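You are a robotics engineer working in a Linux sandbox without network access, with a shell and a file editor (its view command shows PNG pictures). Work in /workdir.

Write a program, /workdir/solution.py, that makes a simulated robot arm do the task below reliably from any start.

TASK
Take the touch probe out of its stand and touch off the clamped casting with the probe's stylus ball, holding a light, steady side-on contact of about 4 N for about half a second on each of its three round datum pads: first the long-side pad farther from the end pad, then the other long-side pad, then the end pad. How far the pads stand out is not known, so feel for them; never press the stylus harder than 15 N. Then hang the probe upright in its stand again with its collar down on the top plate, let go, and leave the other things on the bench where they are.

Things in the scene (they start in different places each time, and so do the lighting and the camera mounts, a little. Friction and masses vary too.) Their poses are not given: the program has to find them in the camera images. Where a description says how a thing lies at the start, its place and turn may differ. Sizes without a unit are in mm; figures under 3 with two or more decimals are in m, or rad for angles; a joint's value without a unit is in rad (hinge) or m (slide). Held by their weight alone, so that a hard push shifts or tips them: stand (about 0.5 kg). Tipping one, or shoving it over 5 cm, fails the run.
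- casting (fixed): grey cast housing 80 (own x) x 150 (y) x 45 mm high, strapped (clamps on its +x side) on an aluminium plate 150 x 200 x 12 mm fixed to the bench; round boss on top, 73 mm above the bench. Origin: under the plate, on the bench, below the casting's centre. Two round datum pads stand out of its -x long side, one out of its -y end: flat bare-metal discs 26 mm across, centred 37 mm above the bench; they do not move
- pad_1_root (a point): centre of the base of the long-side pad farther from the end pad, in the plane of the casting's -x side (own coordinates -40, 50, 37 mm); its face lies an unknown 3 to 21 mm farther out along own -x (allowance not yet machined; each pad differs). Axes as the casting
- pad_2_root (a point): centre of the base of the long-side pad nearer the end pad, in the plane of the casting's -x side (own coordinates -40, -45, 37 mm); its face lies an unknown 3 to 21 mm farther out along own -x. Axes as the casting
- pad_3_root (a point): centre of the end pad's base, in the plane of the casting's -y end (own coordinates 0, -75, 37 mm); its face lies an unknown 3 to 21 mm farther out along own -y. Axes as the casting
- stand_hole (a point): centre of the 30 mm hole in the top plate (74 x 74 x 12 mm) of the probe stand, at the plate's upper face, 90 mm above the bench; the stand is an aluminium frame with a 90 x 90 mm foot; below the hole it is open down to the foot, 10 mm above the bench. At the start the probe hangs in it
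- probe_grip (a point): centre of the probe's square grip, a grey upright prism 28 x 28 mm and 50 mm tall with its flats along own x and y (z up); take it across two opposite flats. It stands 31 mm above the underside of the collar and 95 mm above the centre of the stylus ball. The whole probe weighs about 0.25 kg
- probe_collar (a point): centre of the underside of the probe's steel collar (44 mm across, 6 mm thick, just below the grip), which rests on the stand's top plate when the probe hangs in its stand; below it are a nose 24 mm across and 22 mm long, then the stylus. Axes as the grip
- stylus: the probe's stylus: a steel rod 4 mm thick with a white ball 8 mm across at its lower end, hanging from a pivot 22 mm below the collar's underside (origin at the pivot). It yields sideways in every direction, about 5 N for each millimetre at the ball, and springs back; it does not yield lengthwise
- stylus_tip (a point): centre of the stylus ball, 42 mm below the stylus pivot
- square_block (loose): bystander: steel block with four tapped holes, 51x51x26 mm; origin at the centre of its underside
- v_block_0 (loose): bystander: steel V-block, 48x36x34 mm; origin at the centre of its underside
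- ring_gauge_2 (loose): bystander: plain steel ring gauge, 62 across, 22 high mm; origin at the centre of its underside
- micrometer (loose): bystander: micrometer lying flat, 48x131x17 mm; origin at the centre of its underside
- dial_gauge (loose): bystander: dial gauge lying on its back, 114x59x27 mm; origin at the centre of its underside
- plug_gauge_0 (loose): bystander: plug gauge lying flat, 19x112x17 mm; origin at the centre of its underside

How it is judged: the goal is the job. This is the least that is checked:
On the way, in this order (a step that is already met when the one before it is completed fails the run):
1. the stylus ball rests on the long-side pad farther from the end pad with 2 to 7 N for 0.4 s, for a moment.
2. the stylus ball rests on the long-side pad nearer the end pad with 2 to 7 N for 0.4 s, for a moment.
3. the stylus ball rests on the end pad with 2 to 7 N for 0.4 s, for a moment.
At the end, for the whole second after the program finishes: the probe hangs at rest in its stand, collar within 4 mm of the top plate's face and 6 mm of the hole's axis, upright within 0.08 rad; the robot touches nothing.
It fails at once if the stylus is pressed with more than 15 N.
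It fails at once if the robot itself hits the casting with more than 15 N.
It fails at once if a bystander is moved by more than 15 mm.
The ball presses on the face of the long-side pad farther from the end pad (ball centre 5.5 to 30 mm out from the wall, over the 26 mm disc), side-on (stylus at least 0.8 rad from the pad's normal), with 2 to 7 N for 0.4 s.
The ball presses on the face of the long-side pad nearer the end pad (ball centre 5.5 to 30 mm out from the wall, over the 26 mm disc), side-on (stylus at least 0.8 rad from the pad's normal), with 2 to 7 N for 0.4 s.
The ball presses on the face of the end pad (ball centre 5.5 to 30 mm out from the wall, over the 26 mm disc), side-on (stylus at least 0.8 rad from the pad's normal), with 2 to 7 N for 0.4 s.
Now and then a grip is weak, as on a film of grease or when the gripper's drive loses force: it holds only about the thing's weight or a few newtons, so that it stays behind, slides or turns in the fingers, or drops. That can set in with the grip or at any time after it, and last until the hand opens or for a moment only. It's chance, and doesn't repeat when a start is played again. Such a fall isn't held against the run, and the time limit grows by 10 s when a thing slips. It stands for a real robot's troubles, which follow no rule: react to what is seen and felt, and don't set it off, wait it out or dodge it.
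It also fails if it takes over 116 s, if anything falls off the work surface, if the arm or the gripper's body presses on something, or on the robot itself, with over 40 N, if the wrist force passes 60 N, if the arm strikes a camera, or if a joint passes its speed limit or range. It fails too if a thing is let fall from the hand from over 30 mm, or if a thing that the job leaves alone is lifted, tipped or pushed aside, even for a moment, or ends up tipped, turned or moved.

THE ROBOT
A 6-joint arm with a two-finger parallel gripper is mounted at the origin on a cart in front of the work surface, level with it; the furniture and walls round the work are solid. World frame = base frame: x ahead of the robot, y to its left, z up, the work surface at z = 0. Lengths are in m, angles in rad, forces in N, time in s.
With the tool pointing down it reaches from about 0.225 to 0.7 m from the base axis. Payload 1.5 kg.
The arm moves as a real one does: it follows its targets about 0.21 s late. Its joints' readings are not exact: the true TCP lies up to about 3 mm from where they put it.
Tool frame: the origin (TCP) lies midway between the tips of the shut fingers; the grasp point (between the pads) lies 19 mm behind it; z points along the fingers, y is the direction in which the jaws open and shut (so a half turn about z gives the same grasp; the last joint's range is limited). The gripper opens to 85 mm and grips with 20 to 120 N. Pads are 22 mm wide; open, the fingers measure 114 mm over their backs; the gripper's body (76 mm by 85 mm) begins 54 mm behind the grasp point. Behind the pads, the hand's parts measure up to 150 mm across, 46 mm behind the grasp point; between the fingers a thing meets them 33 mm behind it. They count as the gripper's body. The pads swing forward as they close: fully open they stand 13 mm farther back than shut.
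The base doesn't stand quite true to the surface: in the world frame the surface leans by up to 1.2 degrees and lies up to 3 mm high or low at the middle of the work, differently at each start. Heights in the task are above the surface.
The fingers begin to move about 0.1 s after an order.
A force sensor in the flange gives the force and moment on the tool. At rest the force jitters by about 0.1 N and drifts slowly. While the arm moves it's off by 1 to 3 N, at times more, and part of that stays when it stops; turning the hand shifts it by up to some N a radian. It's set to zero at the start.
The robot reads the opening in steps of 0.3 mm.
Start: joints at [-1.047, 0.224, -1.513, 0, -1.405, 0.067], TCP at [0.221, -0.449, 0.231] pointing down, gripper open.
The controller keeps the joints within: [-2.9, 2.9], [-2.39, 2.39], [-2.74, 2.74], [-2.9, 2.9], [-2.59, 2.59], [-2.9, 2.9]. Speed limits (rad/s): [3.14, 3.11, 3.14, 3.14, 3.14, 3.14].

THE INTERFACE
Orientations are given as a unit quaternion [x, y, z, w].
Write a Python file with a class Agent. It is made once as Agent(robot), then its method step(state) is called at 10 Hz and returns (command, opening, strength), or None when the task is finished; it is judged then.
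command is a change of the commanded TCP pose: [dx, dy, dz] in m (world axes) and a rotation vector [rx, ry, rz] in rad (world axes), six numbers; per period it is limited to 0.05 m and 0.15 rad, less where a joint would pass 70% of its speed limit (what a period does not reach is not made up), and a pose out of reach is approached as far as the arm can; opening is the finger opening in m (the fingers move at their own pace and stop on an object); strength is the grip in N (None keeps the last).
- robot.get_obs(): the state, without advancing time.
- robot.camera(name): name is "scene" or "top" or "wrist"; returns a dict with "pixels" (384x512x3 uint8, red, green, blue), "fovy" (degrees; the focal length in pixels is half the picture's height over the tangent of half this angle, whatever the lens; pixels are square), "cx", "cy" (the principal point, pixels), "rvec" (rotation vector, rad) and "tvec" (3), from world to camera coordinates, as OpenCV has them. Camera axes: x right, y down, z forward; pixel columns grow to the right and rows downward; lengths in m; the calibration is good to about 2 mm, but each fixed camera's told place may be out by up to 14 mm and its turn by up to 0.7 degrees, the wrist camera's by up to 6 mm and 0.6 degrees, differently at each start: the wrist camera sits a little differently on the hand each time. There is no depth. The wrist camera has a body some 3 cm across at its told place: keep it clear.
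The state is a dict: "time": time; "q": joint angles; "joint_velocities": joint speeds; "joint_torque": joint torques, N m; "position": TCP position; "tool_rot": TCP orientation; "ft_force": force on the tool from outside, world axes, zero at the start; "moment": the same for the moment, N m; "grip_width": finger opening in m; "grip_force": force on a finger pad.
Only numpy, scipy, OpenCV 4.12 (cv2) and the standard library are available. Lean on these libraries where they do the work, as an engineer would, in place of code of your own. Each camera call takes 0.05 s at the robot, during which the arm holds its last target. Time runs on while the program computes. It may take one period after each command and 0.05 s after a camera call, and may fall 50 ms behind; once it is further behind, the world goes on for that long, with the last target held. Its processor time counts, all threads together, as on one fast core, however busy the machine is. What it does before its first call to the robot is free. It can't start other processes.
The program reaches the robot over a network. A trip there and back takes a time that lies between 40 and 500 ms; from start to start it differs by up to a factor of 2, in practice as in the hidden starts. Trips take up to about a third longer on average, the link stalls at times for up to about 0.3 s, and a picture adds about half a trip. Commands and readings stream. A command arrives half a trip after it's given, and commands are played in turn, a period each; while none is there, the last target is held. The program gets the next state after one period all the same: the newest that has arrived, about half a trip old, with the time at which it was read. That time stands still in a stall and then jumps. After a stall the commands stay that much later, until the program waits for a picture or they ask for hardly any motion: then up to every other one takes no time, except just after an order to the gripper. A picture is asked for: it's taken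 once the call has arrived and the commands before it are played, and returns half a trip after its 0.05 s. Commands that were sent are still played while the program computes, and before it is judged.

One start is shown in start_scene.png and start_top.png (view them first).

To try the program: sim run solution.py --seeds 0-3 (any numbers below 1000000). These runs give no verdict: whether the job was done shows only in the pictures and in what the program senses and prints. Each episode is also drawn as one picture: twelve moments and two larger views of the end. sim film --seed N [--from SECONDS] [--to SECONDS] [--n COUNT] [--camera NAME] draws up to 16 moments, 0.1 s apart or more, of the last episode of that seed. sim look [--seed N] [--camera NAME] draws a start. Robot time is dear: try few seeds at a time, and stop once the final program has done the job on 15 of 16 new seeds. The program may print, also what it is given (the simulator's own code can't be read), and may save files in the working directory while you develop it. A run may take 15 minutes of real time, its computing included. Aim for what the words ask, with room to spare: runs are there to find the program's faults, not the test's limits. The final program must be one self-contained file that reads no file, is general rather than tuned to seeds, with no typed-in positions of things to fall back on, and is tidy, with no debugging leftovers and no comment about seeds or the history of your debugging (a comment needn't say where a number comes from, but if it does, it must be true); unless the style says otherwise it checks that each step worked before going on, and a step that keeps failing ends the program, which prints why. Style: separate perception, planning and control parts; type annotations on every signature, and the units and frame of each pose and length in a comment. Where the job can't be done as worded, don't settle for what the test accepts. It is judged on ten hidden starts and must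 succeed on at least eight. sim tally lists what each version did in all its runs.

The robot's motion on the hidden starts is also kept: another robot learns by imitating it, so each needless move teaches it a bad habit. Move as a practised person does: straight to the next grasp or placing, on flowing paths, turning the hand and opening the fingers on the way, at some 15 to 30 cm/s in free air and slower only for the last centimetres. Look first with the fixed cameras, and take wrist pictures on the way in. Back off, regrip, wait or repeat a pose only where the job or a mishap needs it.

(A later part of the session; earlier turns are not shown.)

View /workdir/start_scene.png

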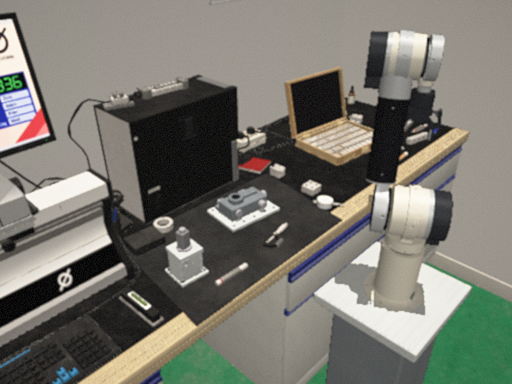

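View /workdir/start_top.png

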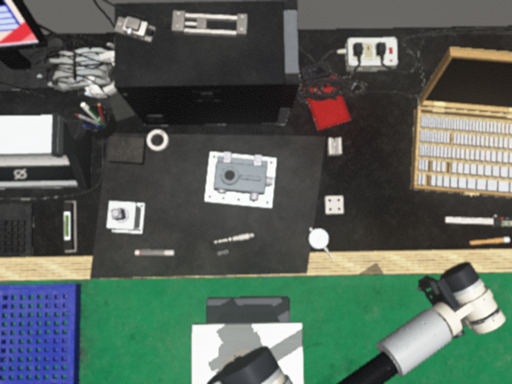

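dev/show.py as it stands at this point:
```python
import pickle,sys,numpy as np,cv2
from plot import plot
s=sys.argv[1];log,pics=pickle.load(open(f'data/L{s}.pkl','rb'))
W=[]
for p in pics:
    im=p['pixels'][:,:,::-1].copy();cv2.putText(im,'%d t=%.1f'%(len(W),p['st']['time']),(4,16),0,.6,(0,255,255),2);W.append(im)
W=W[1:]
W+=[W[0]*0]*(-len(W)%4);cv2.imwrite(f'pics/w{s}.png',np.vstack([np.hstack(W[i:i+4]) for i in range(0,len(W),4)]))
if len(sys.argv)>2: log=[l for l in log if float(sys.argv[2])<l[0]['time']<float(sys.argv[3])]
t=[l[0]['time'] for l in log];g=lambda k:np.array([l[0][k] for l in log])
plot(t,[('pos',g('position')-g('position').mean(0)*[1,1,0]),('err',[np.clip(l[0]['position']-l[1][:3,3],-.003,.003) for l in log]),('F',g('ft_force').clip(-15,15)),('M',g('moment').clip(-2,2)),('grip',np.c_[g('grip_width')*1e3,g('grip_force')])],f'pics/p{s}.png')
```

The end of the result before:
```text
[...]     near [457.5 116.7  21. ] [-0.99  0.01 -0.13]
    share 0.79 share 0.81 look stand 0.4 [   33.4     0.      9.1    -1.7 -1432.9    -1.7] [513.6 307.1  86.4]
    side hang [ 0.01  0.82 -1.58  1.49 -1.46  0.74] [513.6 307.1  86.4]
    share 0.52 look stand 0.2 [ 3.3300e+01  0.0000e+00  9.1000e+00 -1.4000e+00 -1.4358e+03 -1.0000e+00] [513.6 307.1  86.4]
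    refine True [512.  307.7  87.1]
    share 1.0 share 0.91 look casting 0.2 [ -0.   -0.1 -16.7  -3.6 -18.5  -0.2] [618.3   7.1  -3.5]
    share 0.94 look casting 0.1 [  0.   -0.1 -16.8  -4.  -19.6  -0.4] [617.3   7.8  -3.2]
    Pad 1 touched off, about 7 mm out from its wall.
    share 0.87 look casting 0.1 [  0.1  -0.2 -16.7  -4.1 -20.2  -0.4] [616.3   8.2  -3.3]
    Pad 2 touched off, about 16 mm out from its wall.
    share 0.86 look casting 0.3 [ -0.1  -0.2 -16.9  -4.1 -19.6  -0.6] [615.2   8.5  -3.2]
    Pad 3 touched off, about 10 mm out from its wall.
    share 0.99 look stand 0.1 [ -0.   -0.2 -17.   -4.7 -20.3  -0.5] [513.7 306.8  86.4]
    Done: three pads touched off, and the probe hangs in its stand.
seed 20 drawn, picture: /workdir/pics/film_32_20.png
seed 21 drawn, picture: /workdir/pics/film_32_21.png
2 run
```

```bash
cd /workdir; for s in 17 18 19 20 21; do python3 dev/show.py $s; done; python3 - <<'E'
import pickle,numpy as np
np.set_printoptions(suppress=True,precision=1,linewidth=200)
for sd in(20,21):
  log,P=pickle.load(open(f'data/L{sd}.pkl','rb'))
  F=[np.linalg.norm(l[0]['ft_force']) for l in log];k=int(np.argmax(F));print(sd)
  for s,T,tag,o in log[k-10:k+6]:print('%.2f'%s['time'],tag[-40:],T[:3,3]*1e3,s['position']*1e3,round(s['grip_width']*1e3,1),round(s['grip_force'],1),s['ft_force'])
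for sd in(16,17,18,19):
  log,P=pickle.load(open(f'data/L{sd}.pkl','rb'));print(sd,[(round(l[0]['time'],1),round(l[0]['grip_force'])) for l in log if 3<l[0]['grip_force']<90][:12])
E
```

View /workdir/pics/w18.png

View /workdir/pics/w21.png

View /workdir/pics/w19.png

```text
20
27.25 job/carry_on/take_from_bench/wait [414.9  13.2   9.3] [417.4  14.3  15.7] 40.9 17.9 [ -2.3 -15.2  36.2]
27.34 job/carry_on/take_from_bench/wait [414.9  13.2   9.3] [417.6  14.7  15.7] 40.9 18.4 [ -2.3 -15.3  37.4]
27.44 job/carry_on/take_from_bench/wait [414.9  13.2   9.3] [417.7  14.9  15.6] 40.9 18.5 [ -2.3 -15.2  37.7]
27.54 job/carry_on/take_from_bench/wait [414.9  13.2   9.3] [417.7  14.9  15.6] 40.9 18.7 [ -2.4 -15.5  37.9]
27.62 job/carry_on/take_from_bench/wait [414.9  13.2   9.3] [417.7  14.9  15.6] 40.9 18.7 [ -2.4 -15.3  38.1]
27.73 job/carry_on/take_from_bench/wait [414.9  13.2   9.3] [417.7  14.9  15.6] 40.9 18.7 [ -2.6 -15.3  38.1]
27.84 job/carry_on/take_from_bench/wait [414.9  13.2   9.3] [417.7  14.9  15.6] 40.9 18.7 [ -2.6 -15.3  38.1]
27.95 carry_on/take_from_bench/grip/shut/pause [414.9  13.2   9.3] [417.7  14.9  15.6] 40.9 18.7 [ -2.5 -15.2  38.1]
28.03 carry_on/take_from_bench/grip/shut/pause [414.9  13.2   9.3] [417.7  14.9  15.6] 40.9 18.7 [ -2.7 -15.4  38. ]
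28.15 carry_on/take_from_bench/grip/shut/pause [414.9  13.2   9.3] [417.7  14.9  15.6] 40.9 18.7 [ -2.6 -15.3  38. ]
28.24 carry_on/take_from_bench/grip/shut/pause [414.9  13.2   9.3] [417.7  14.9  15.6] 40.9 18.7 [ -2.5 -15.4  38.1]
28.34 job/carry_on/take_from_bench/move/follow [414.9  13.2  13.3] [418.3  15.   15.4] 28.1 15.8 [13.7 -3.9 19.7]
28.93 job/carry_on/take_from_bench/move/follow [414.9  13.2  21.2] [418.3  15.4  15.3] 26.0 96.8 [-1.7 -9.7 39.1]
29.02 job/carry_on/take_from_bench/move/follow [414.9  13.2  33.1] [418.3  15.4  15.3] 26.0 96.8 [-1.9 -9.7 39.3]
29.12 job/carry_on/take_from_bench/move/follow [414.9  13.2  49. ] [418.3  15.4  15.3] 26.0 96.8 [-1.9 -9.5 39.2]
29.21 job/carry_on/take_from_bench/move/follow [414.9  13.2  64.9] [418.4  15.4  15.4] 26.0 96.8 [-0.7 -7.3 31.2]
21
9.83 job/carry_on/touch_pads/move/follow [559.5  81.2 178.2] [555.5  98.7 225.9] 26.7 99.0 [-0.3 -0.3 -2.4]
9.83 job/carry_on/touch_pads/move/follow [560.4  77.5 165.8] [555.5  98.7 225.9] 26.7 99.0 [-0.3 -0.3 -2.4]
10.17 job/carry_on/touch_pads/move/follow [561.1  74.8 154.5] [556.2  95.3 219.5] 26.7 99.0 [ 0.2 -1.3 -1.9]
10.26 job/carry_on/touch_pads/move/follow [561.7  73.4 144.4] [556.5  94.7 218.7] 26.7 99.0 [ 0.2 -0.8 -1.2]
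10.38 job/carry_on/touch_pads/move/follow [562.1  73.  135.3] [557.5  93.3 213.6] 26.7 99.0 [ 0.2 -0.5 -0.6]
10.45 job/carry_on/touch_pads/move/follow [562.3  72.8 128.6] [557.9  91.  206.2] 26.7 99.0 [ 0.7 -0.8 -1.2]
10.56 job/carry_on/touch_pads/move/follow [562.5  72.7 124.2] [558.5  86.4 192.6] 26.7 99.0 [ 1.2 -1.3 -1.9]
10.68 job/carry_on/touch_pads/move/follow [562.6  72.7 121.9] [559.4  81.3 177.6] 26.7 99.0 [ 0.6 -1.1 -1. ]
10.77 arry_on/inspect_stand/travel/move/follow [562.6  72.7 125.7] [560.2  78.1 166.5] 26.7 99.0 [-0.  -1.3 -1.1]
11.41 arry_on/inspect_stand/travel/move/follow [562.6  72.7 133.3] [569.3  74.4 134.3] 12.5 124.8 [-2.1  1.3 58. ]
11.50 arry_on/inspect_stand/travel/move/follow [562.6  72.7 144.7] [569.7  74.4 134.3] 12.5 125.5 [-2.2  1.2 59.3]
11.59 arry_on/inspect_stand/travel/move/follow [562.6  72.7 160. ] [569.8  74.4 134.2] 14.2 97.7 [-2.3  1.5 55.2]
11.70 arry_on/inspect_stand/travel/move/follow [562.6  72.7 175.2] [569.5  74.5 133.5] 29.5 19.5 [-0.8  1.5 35.6]
11.78 arry_on/inspect_stand/travel/move/follow [561.6  77.4 187.4] [568.3  74.2 132.2] 42.0 9.1 [ 0.8 -0.4 10.1]
11.90 arry_on/inspect_stand/travel/move/follow [559.4  88.1 195.8] [562.8  73.2 131.5] 59.3 0.1 [ 0.7 -0.9 -0.5]
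11.97 arry_on/inspect_stand/travel/move/follow [556.  104.7 200.5] [559.2  72.4 134.4] 70.1 0.0 [-0.3 -1.5 -1.5]
16 [(4.6, 58), (5.0, 57), (5.1, 57), (5.2, 57), (5.3, 57), (5.4, 57), (5.5, 57), (5.6, 57), (5.7, 57), (32.3, 49)]
17 [(6.3, 72), (6.5, 71), (6.5, 71), (6.7, 71), (6.8, 71), (6.9, 71), (7.0, 71), (7.1, 71), (7.2, 71), (7.3, 71), (7.3, 71), (7.5, 71)]
18 [(11.5, 90)]
19 [(6.6, 73)]
```

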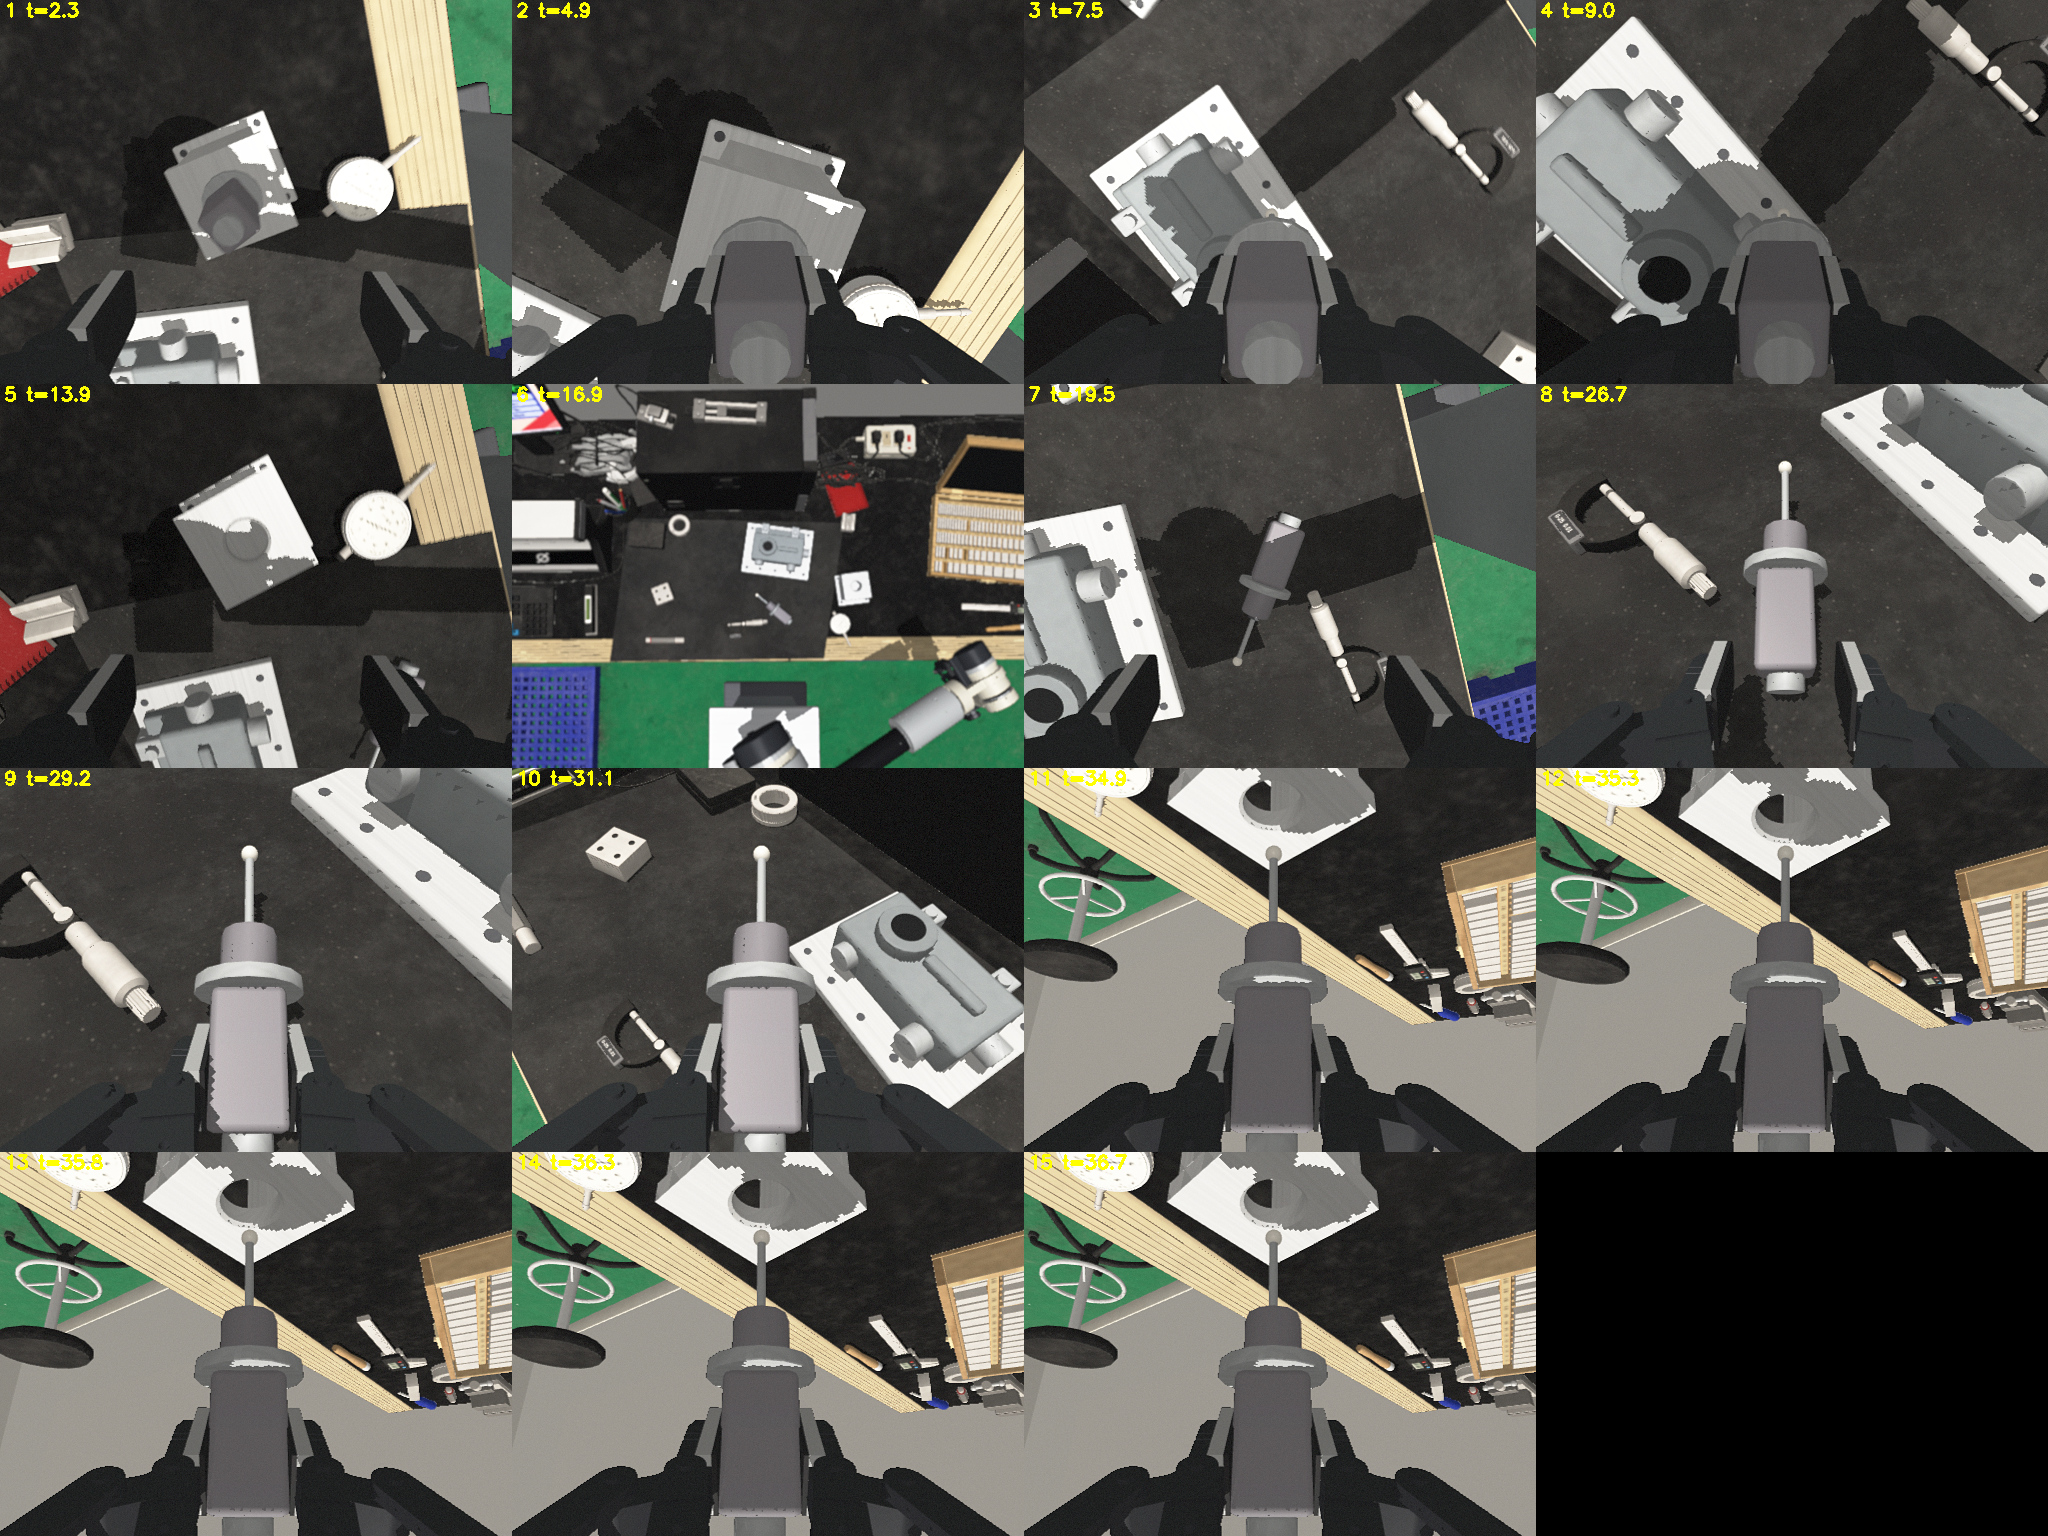

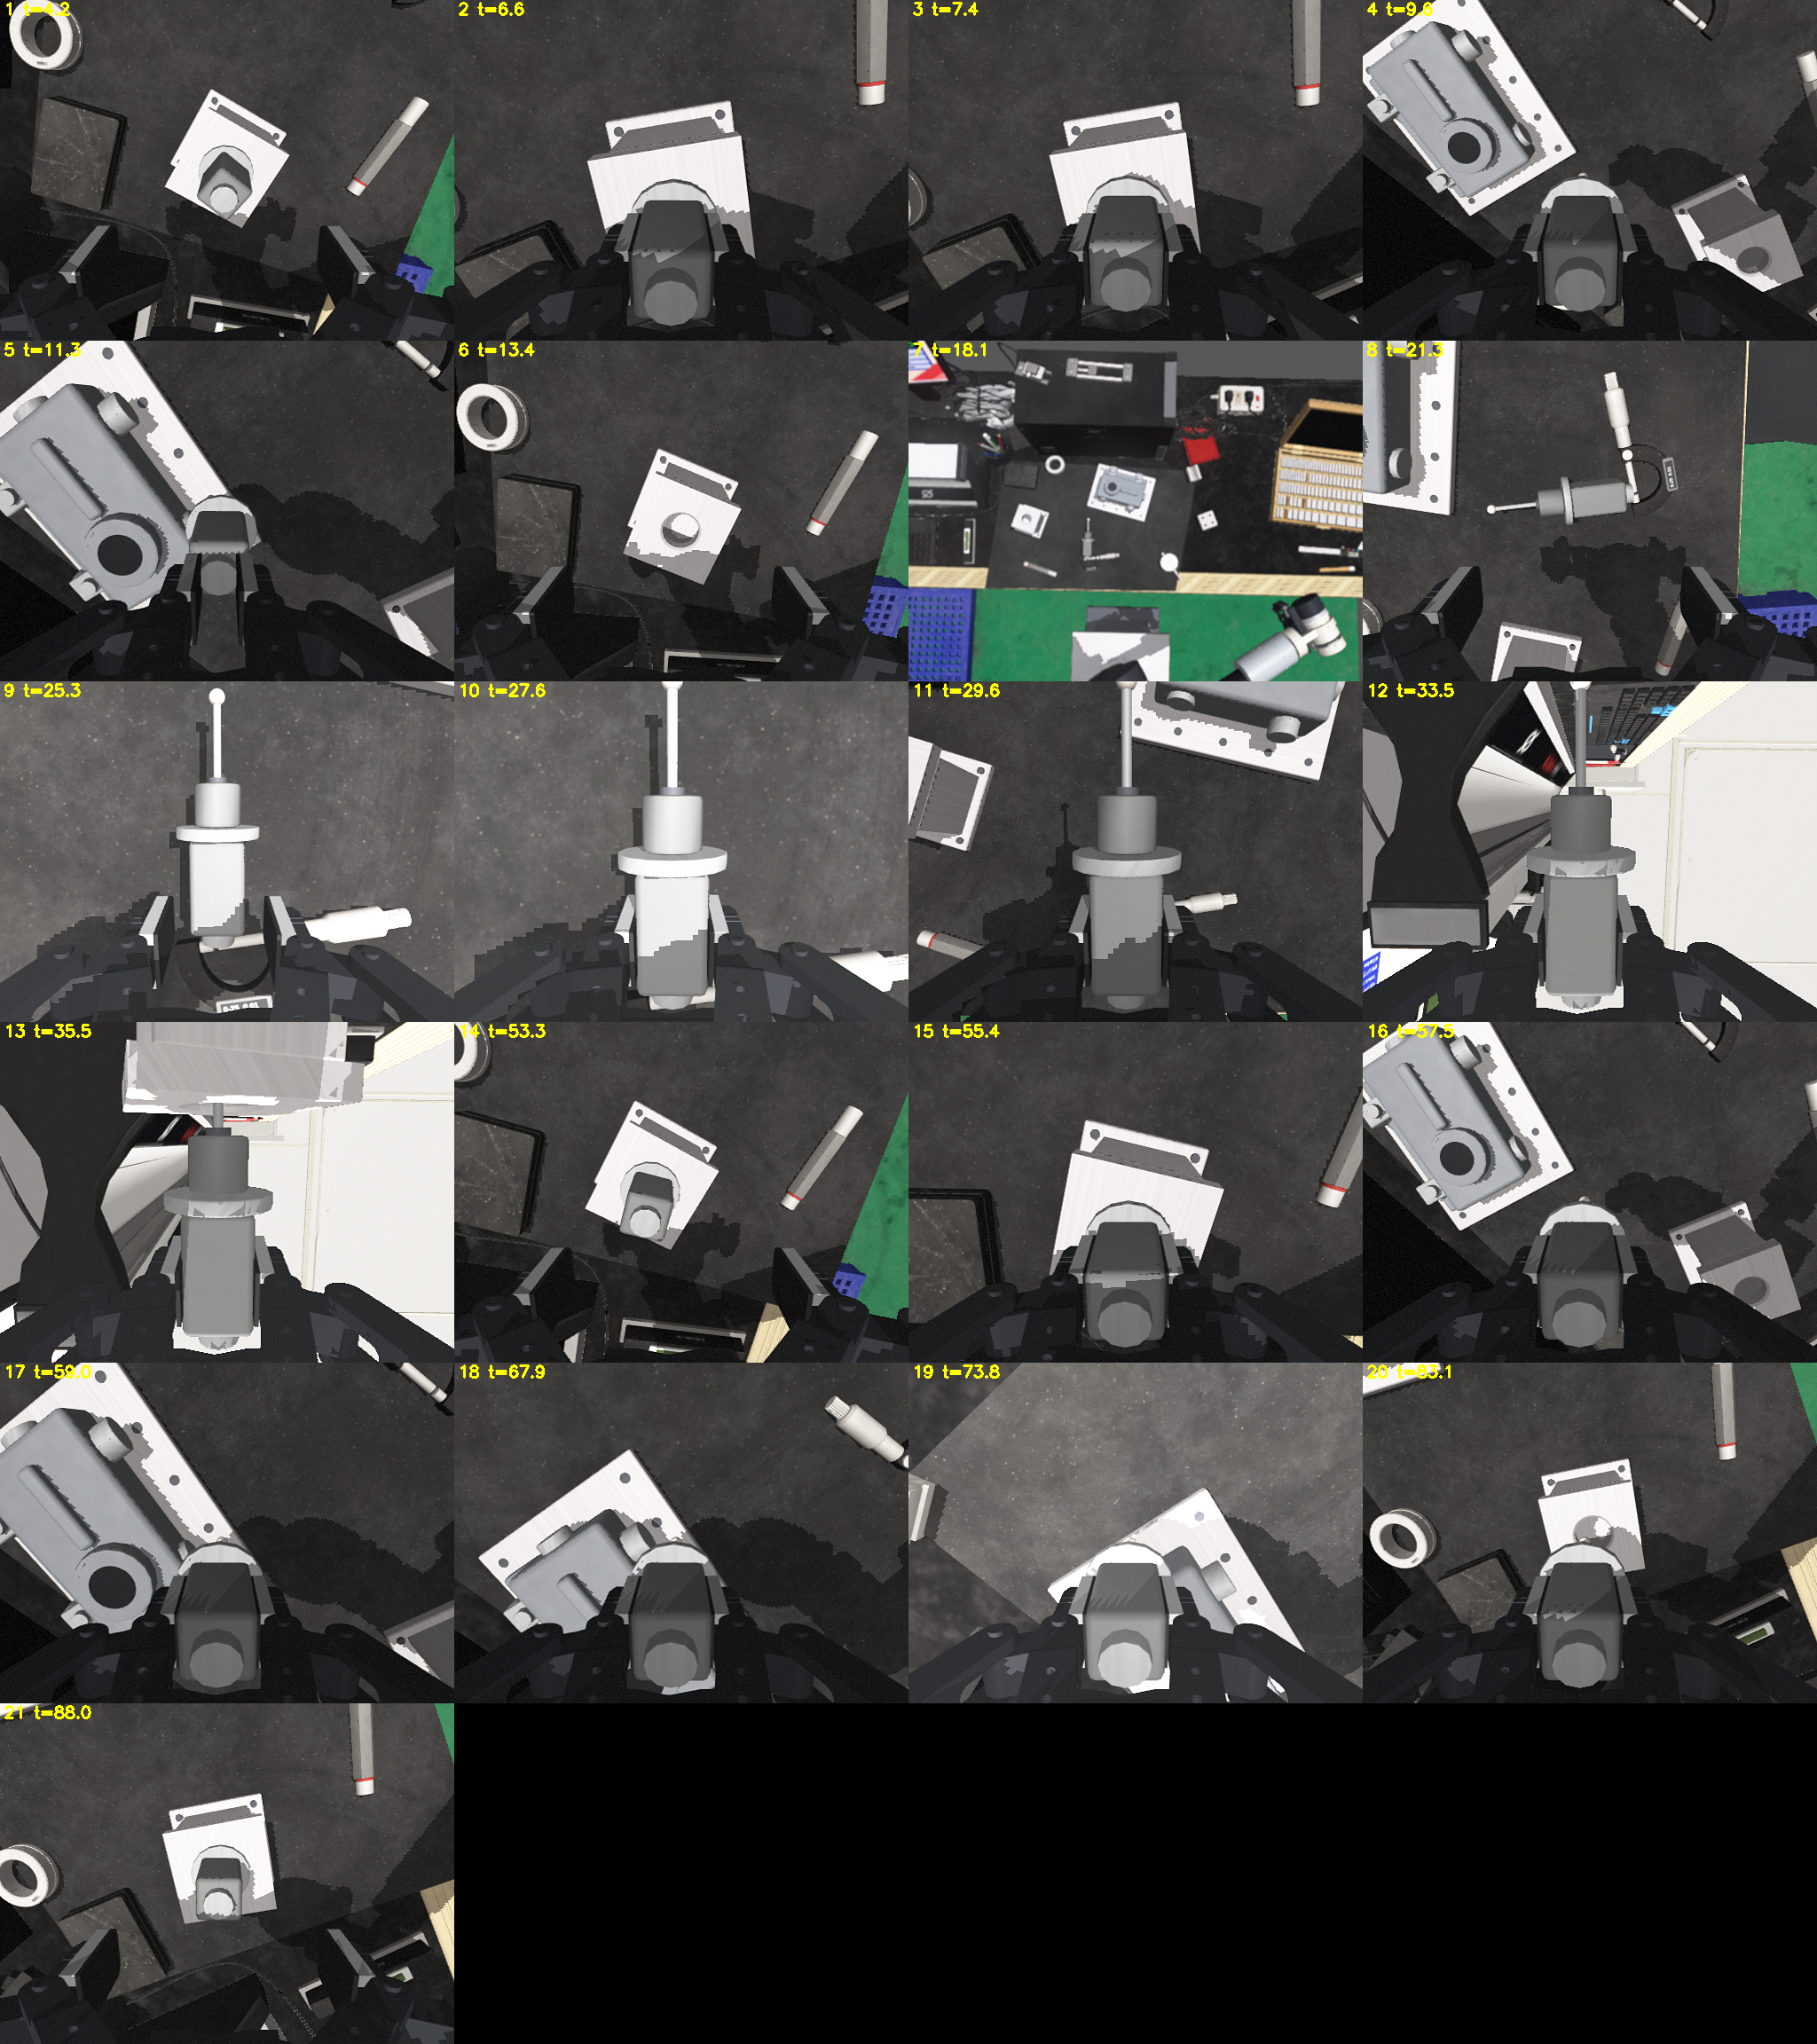

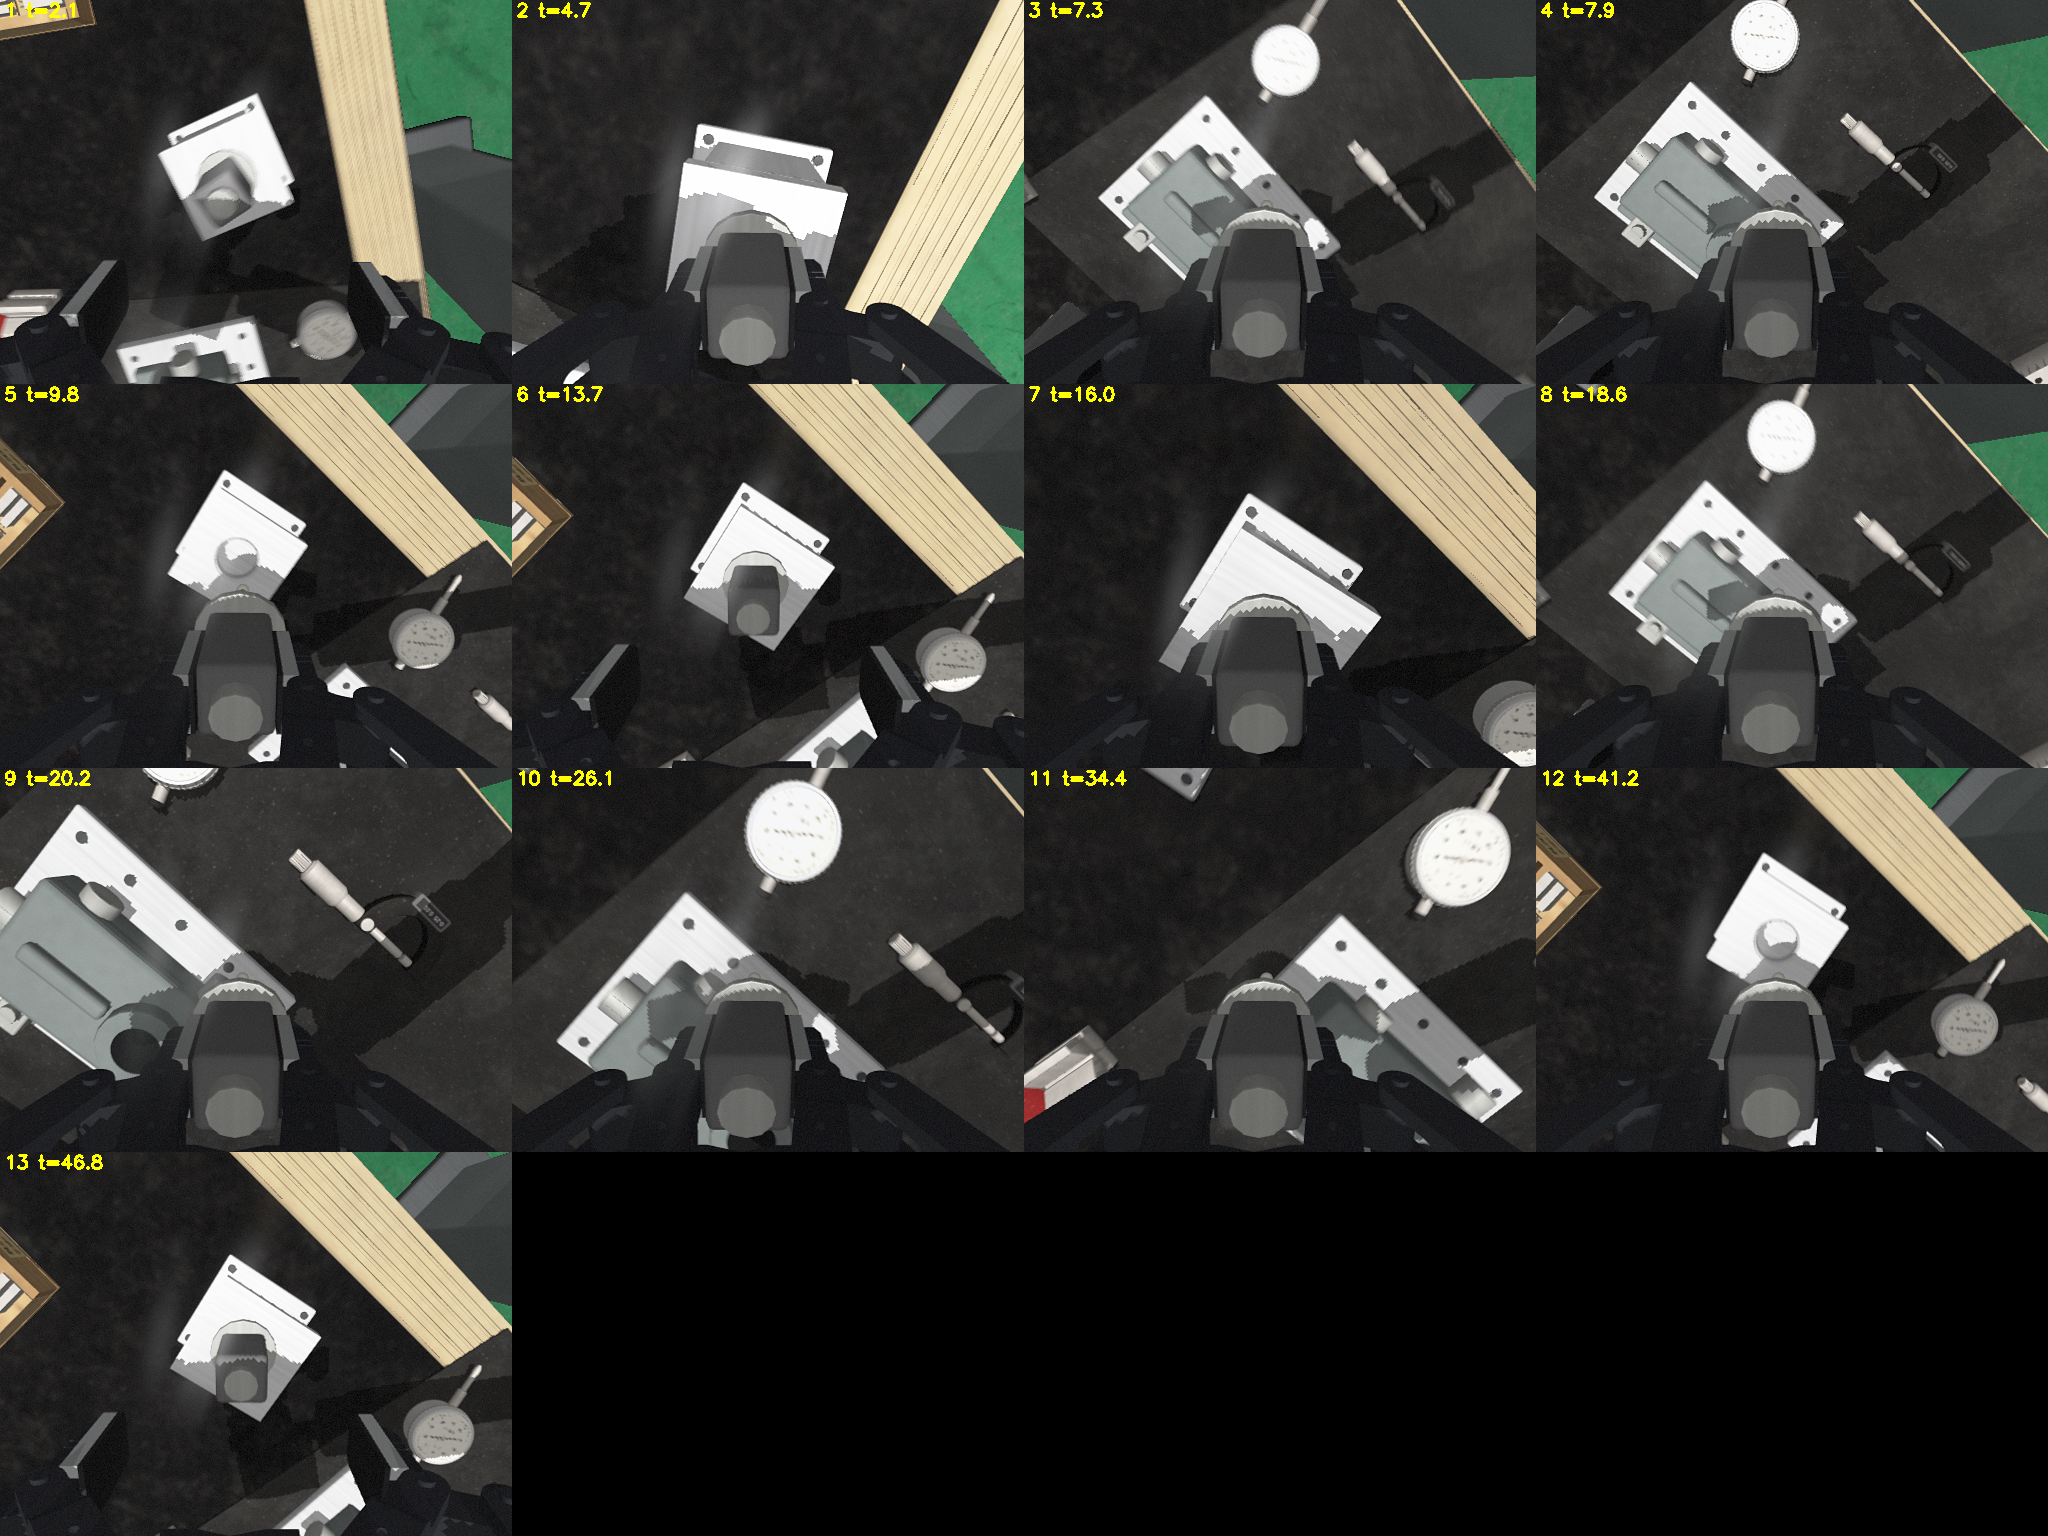

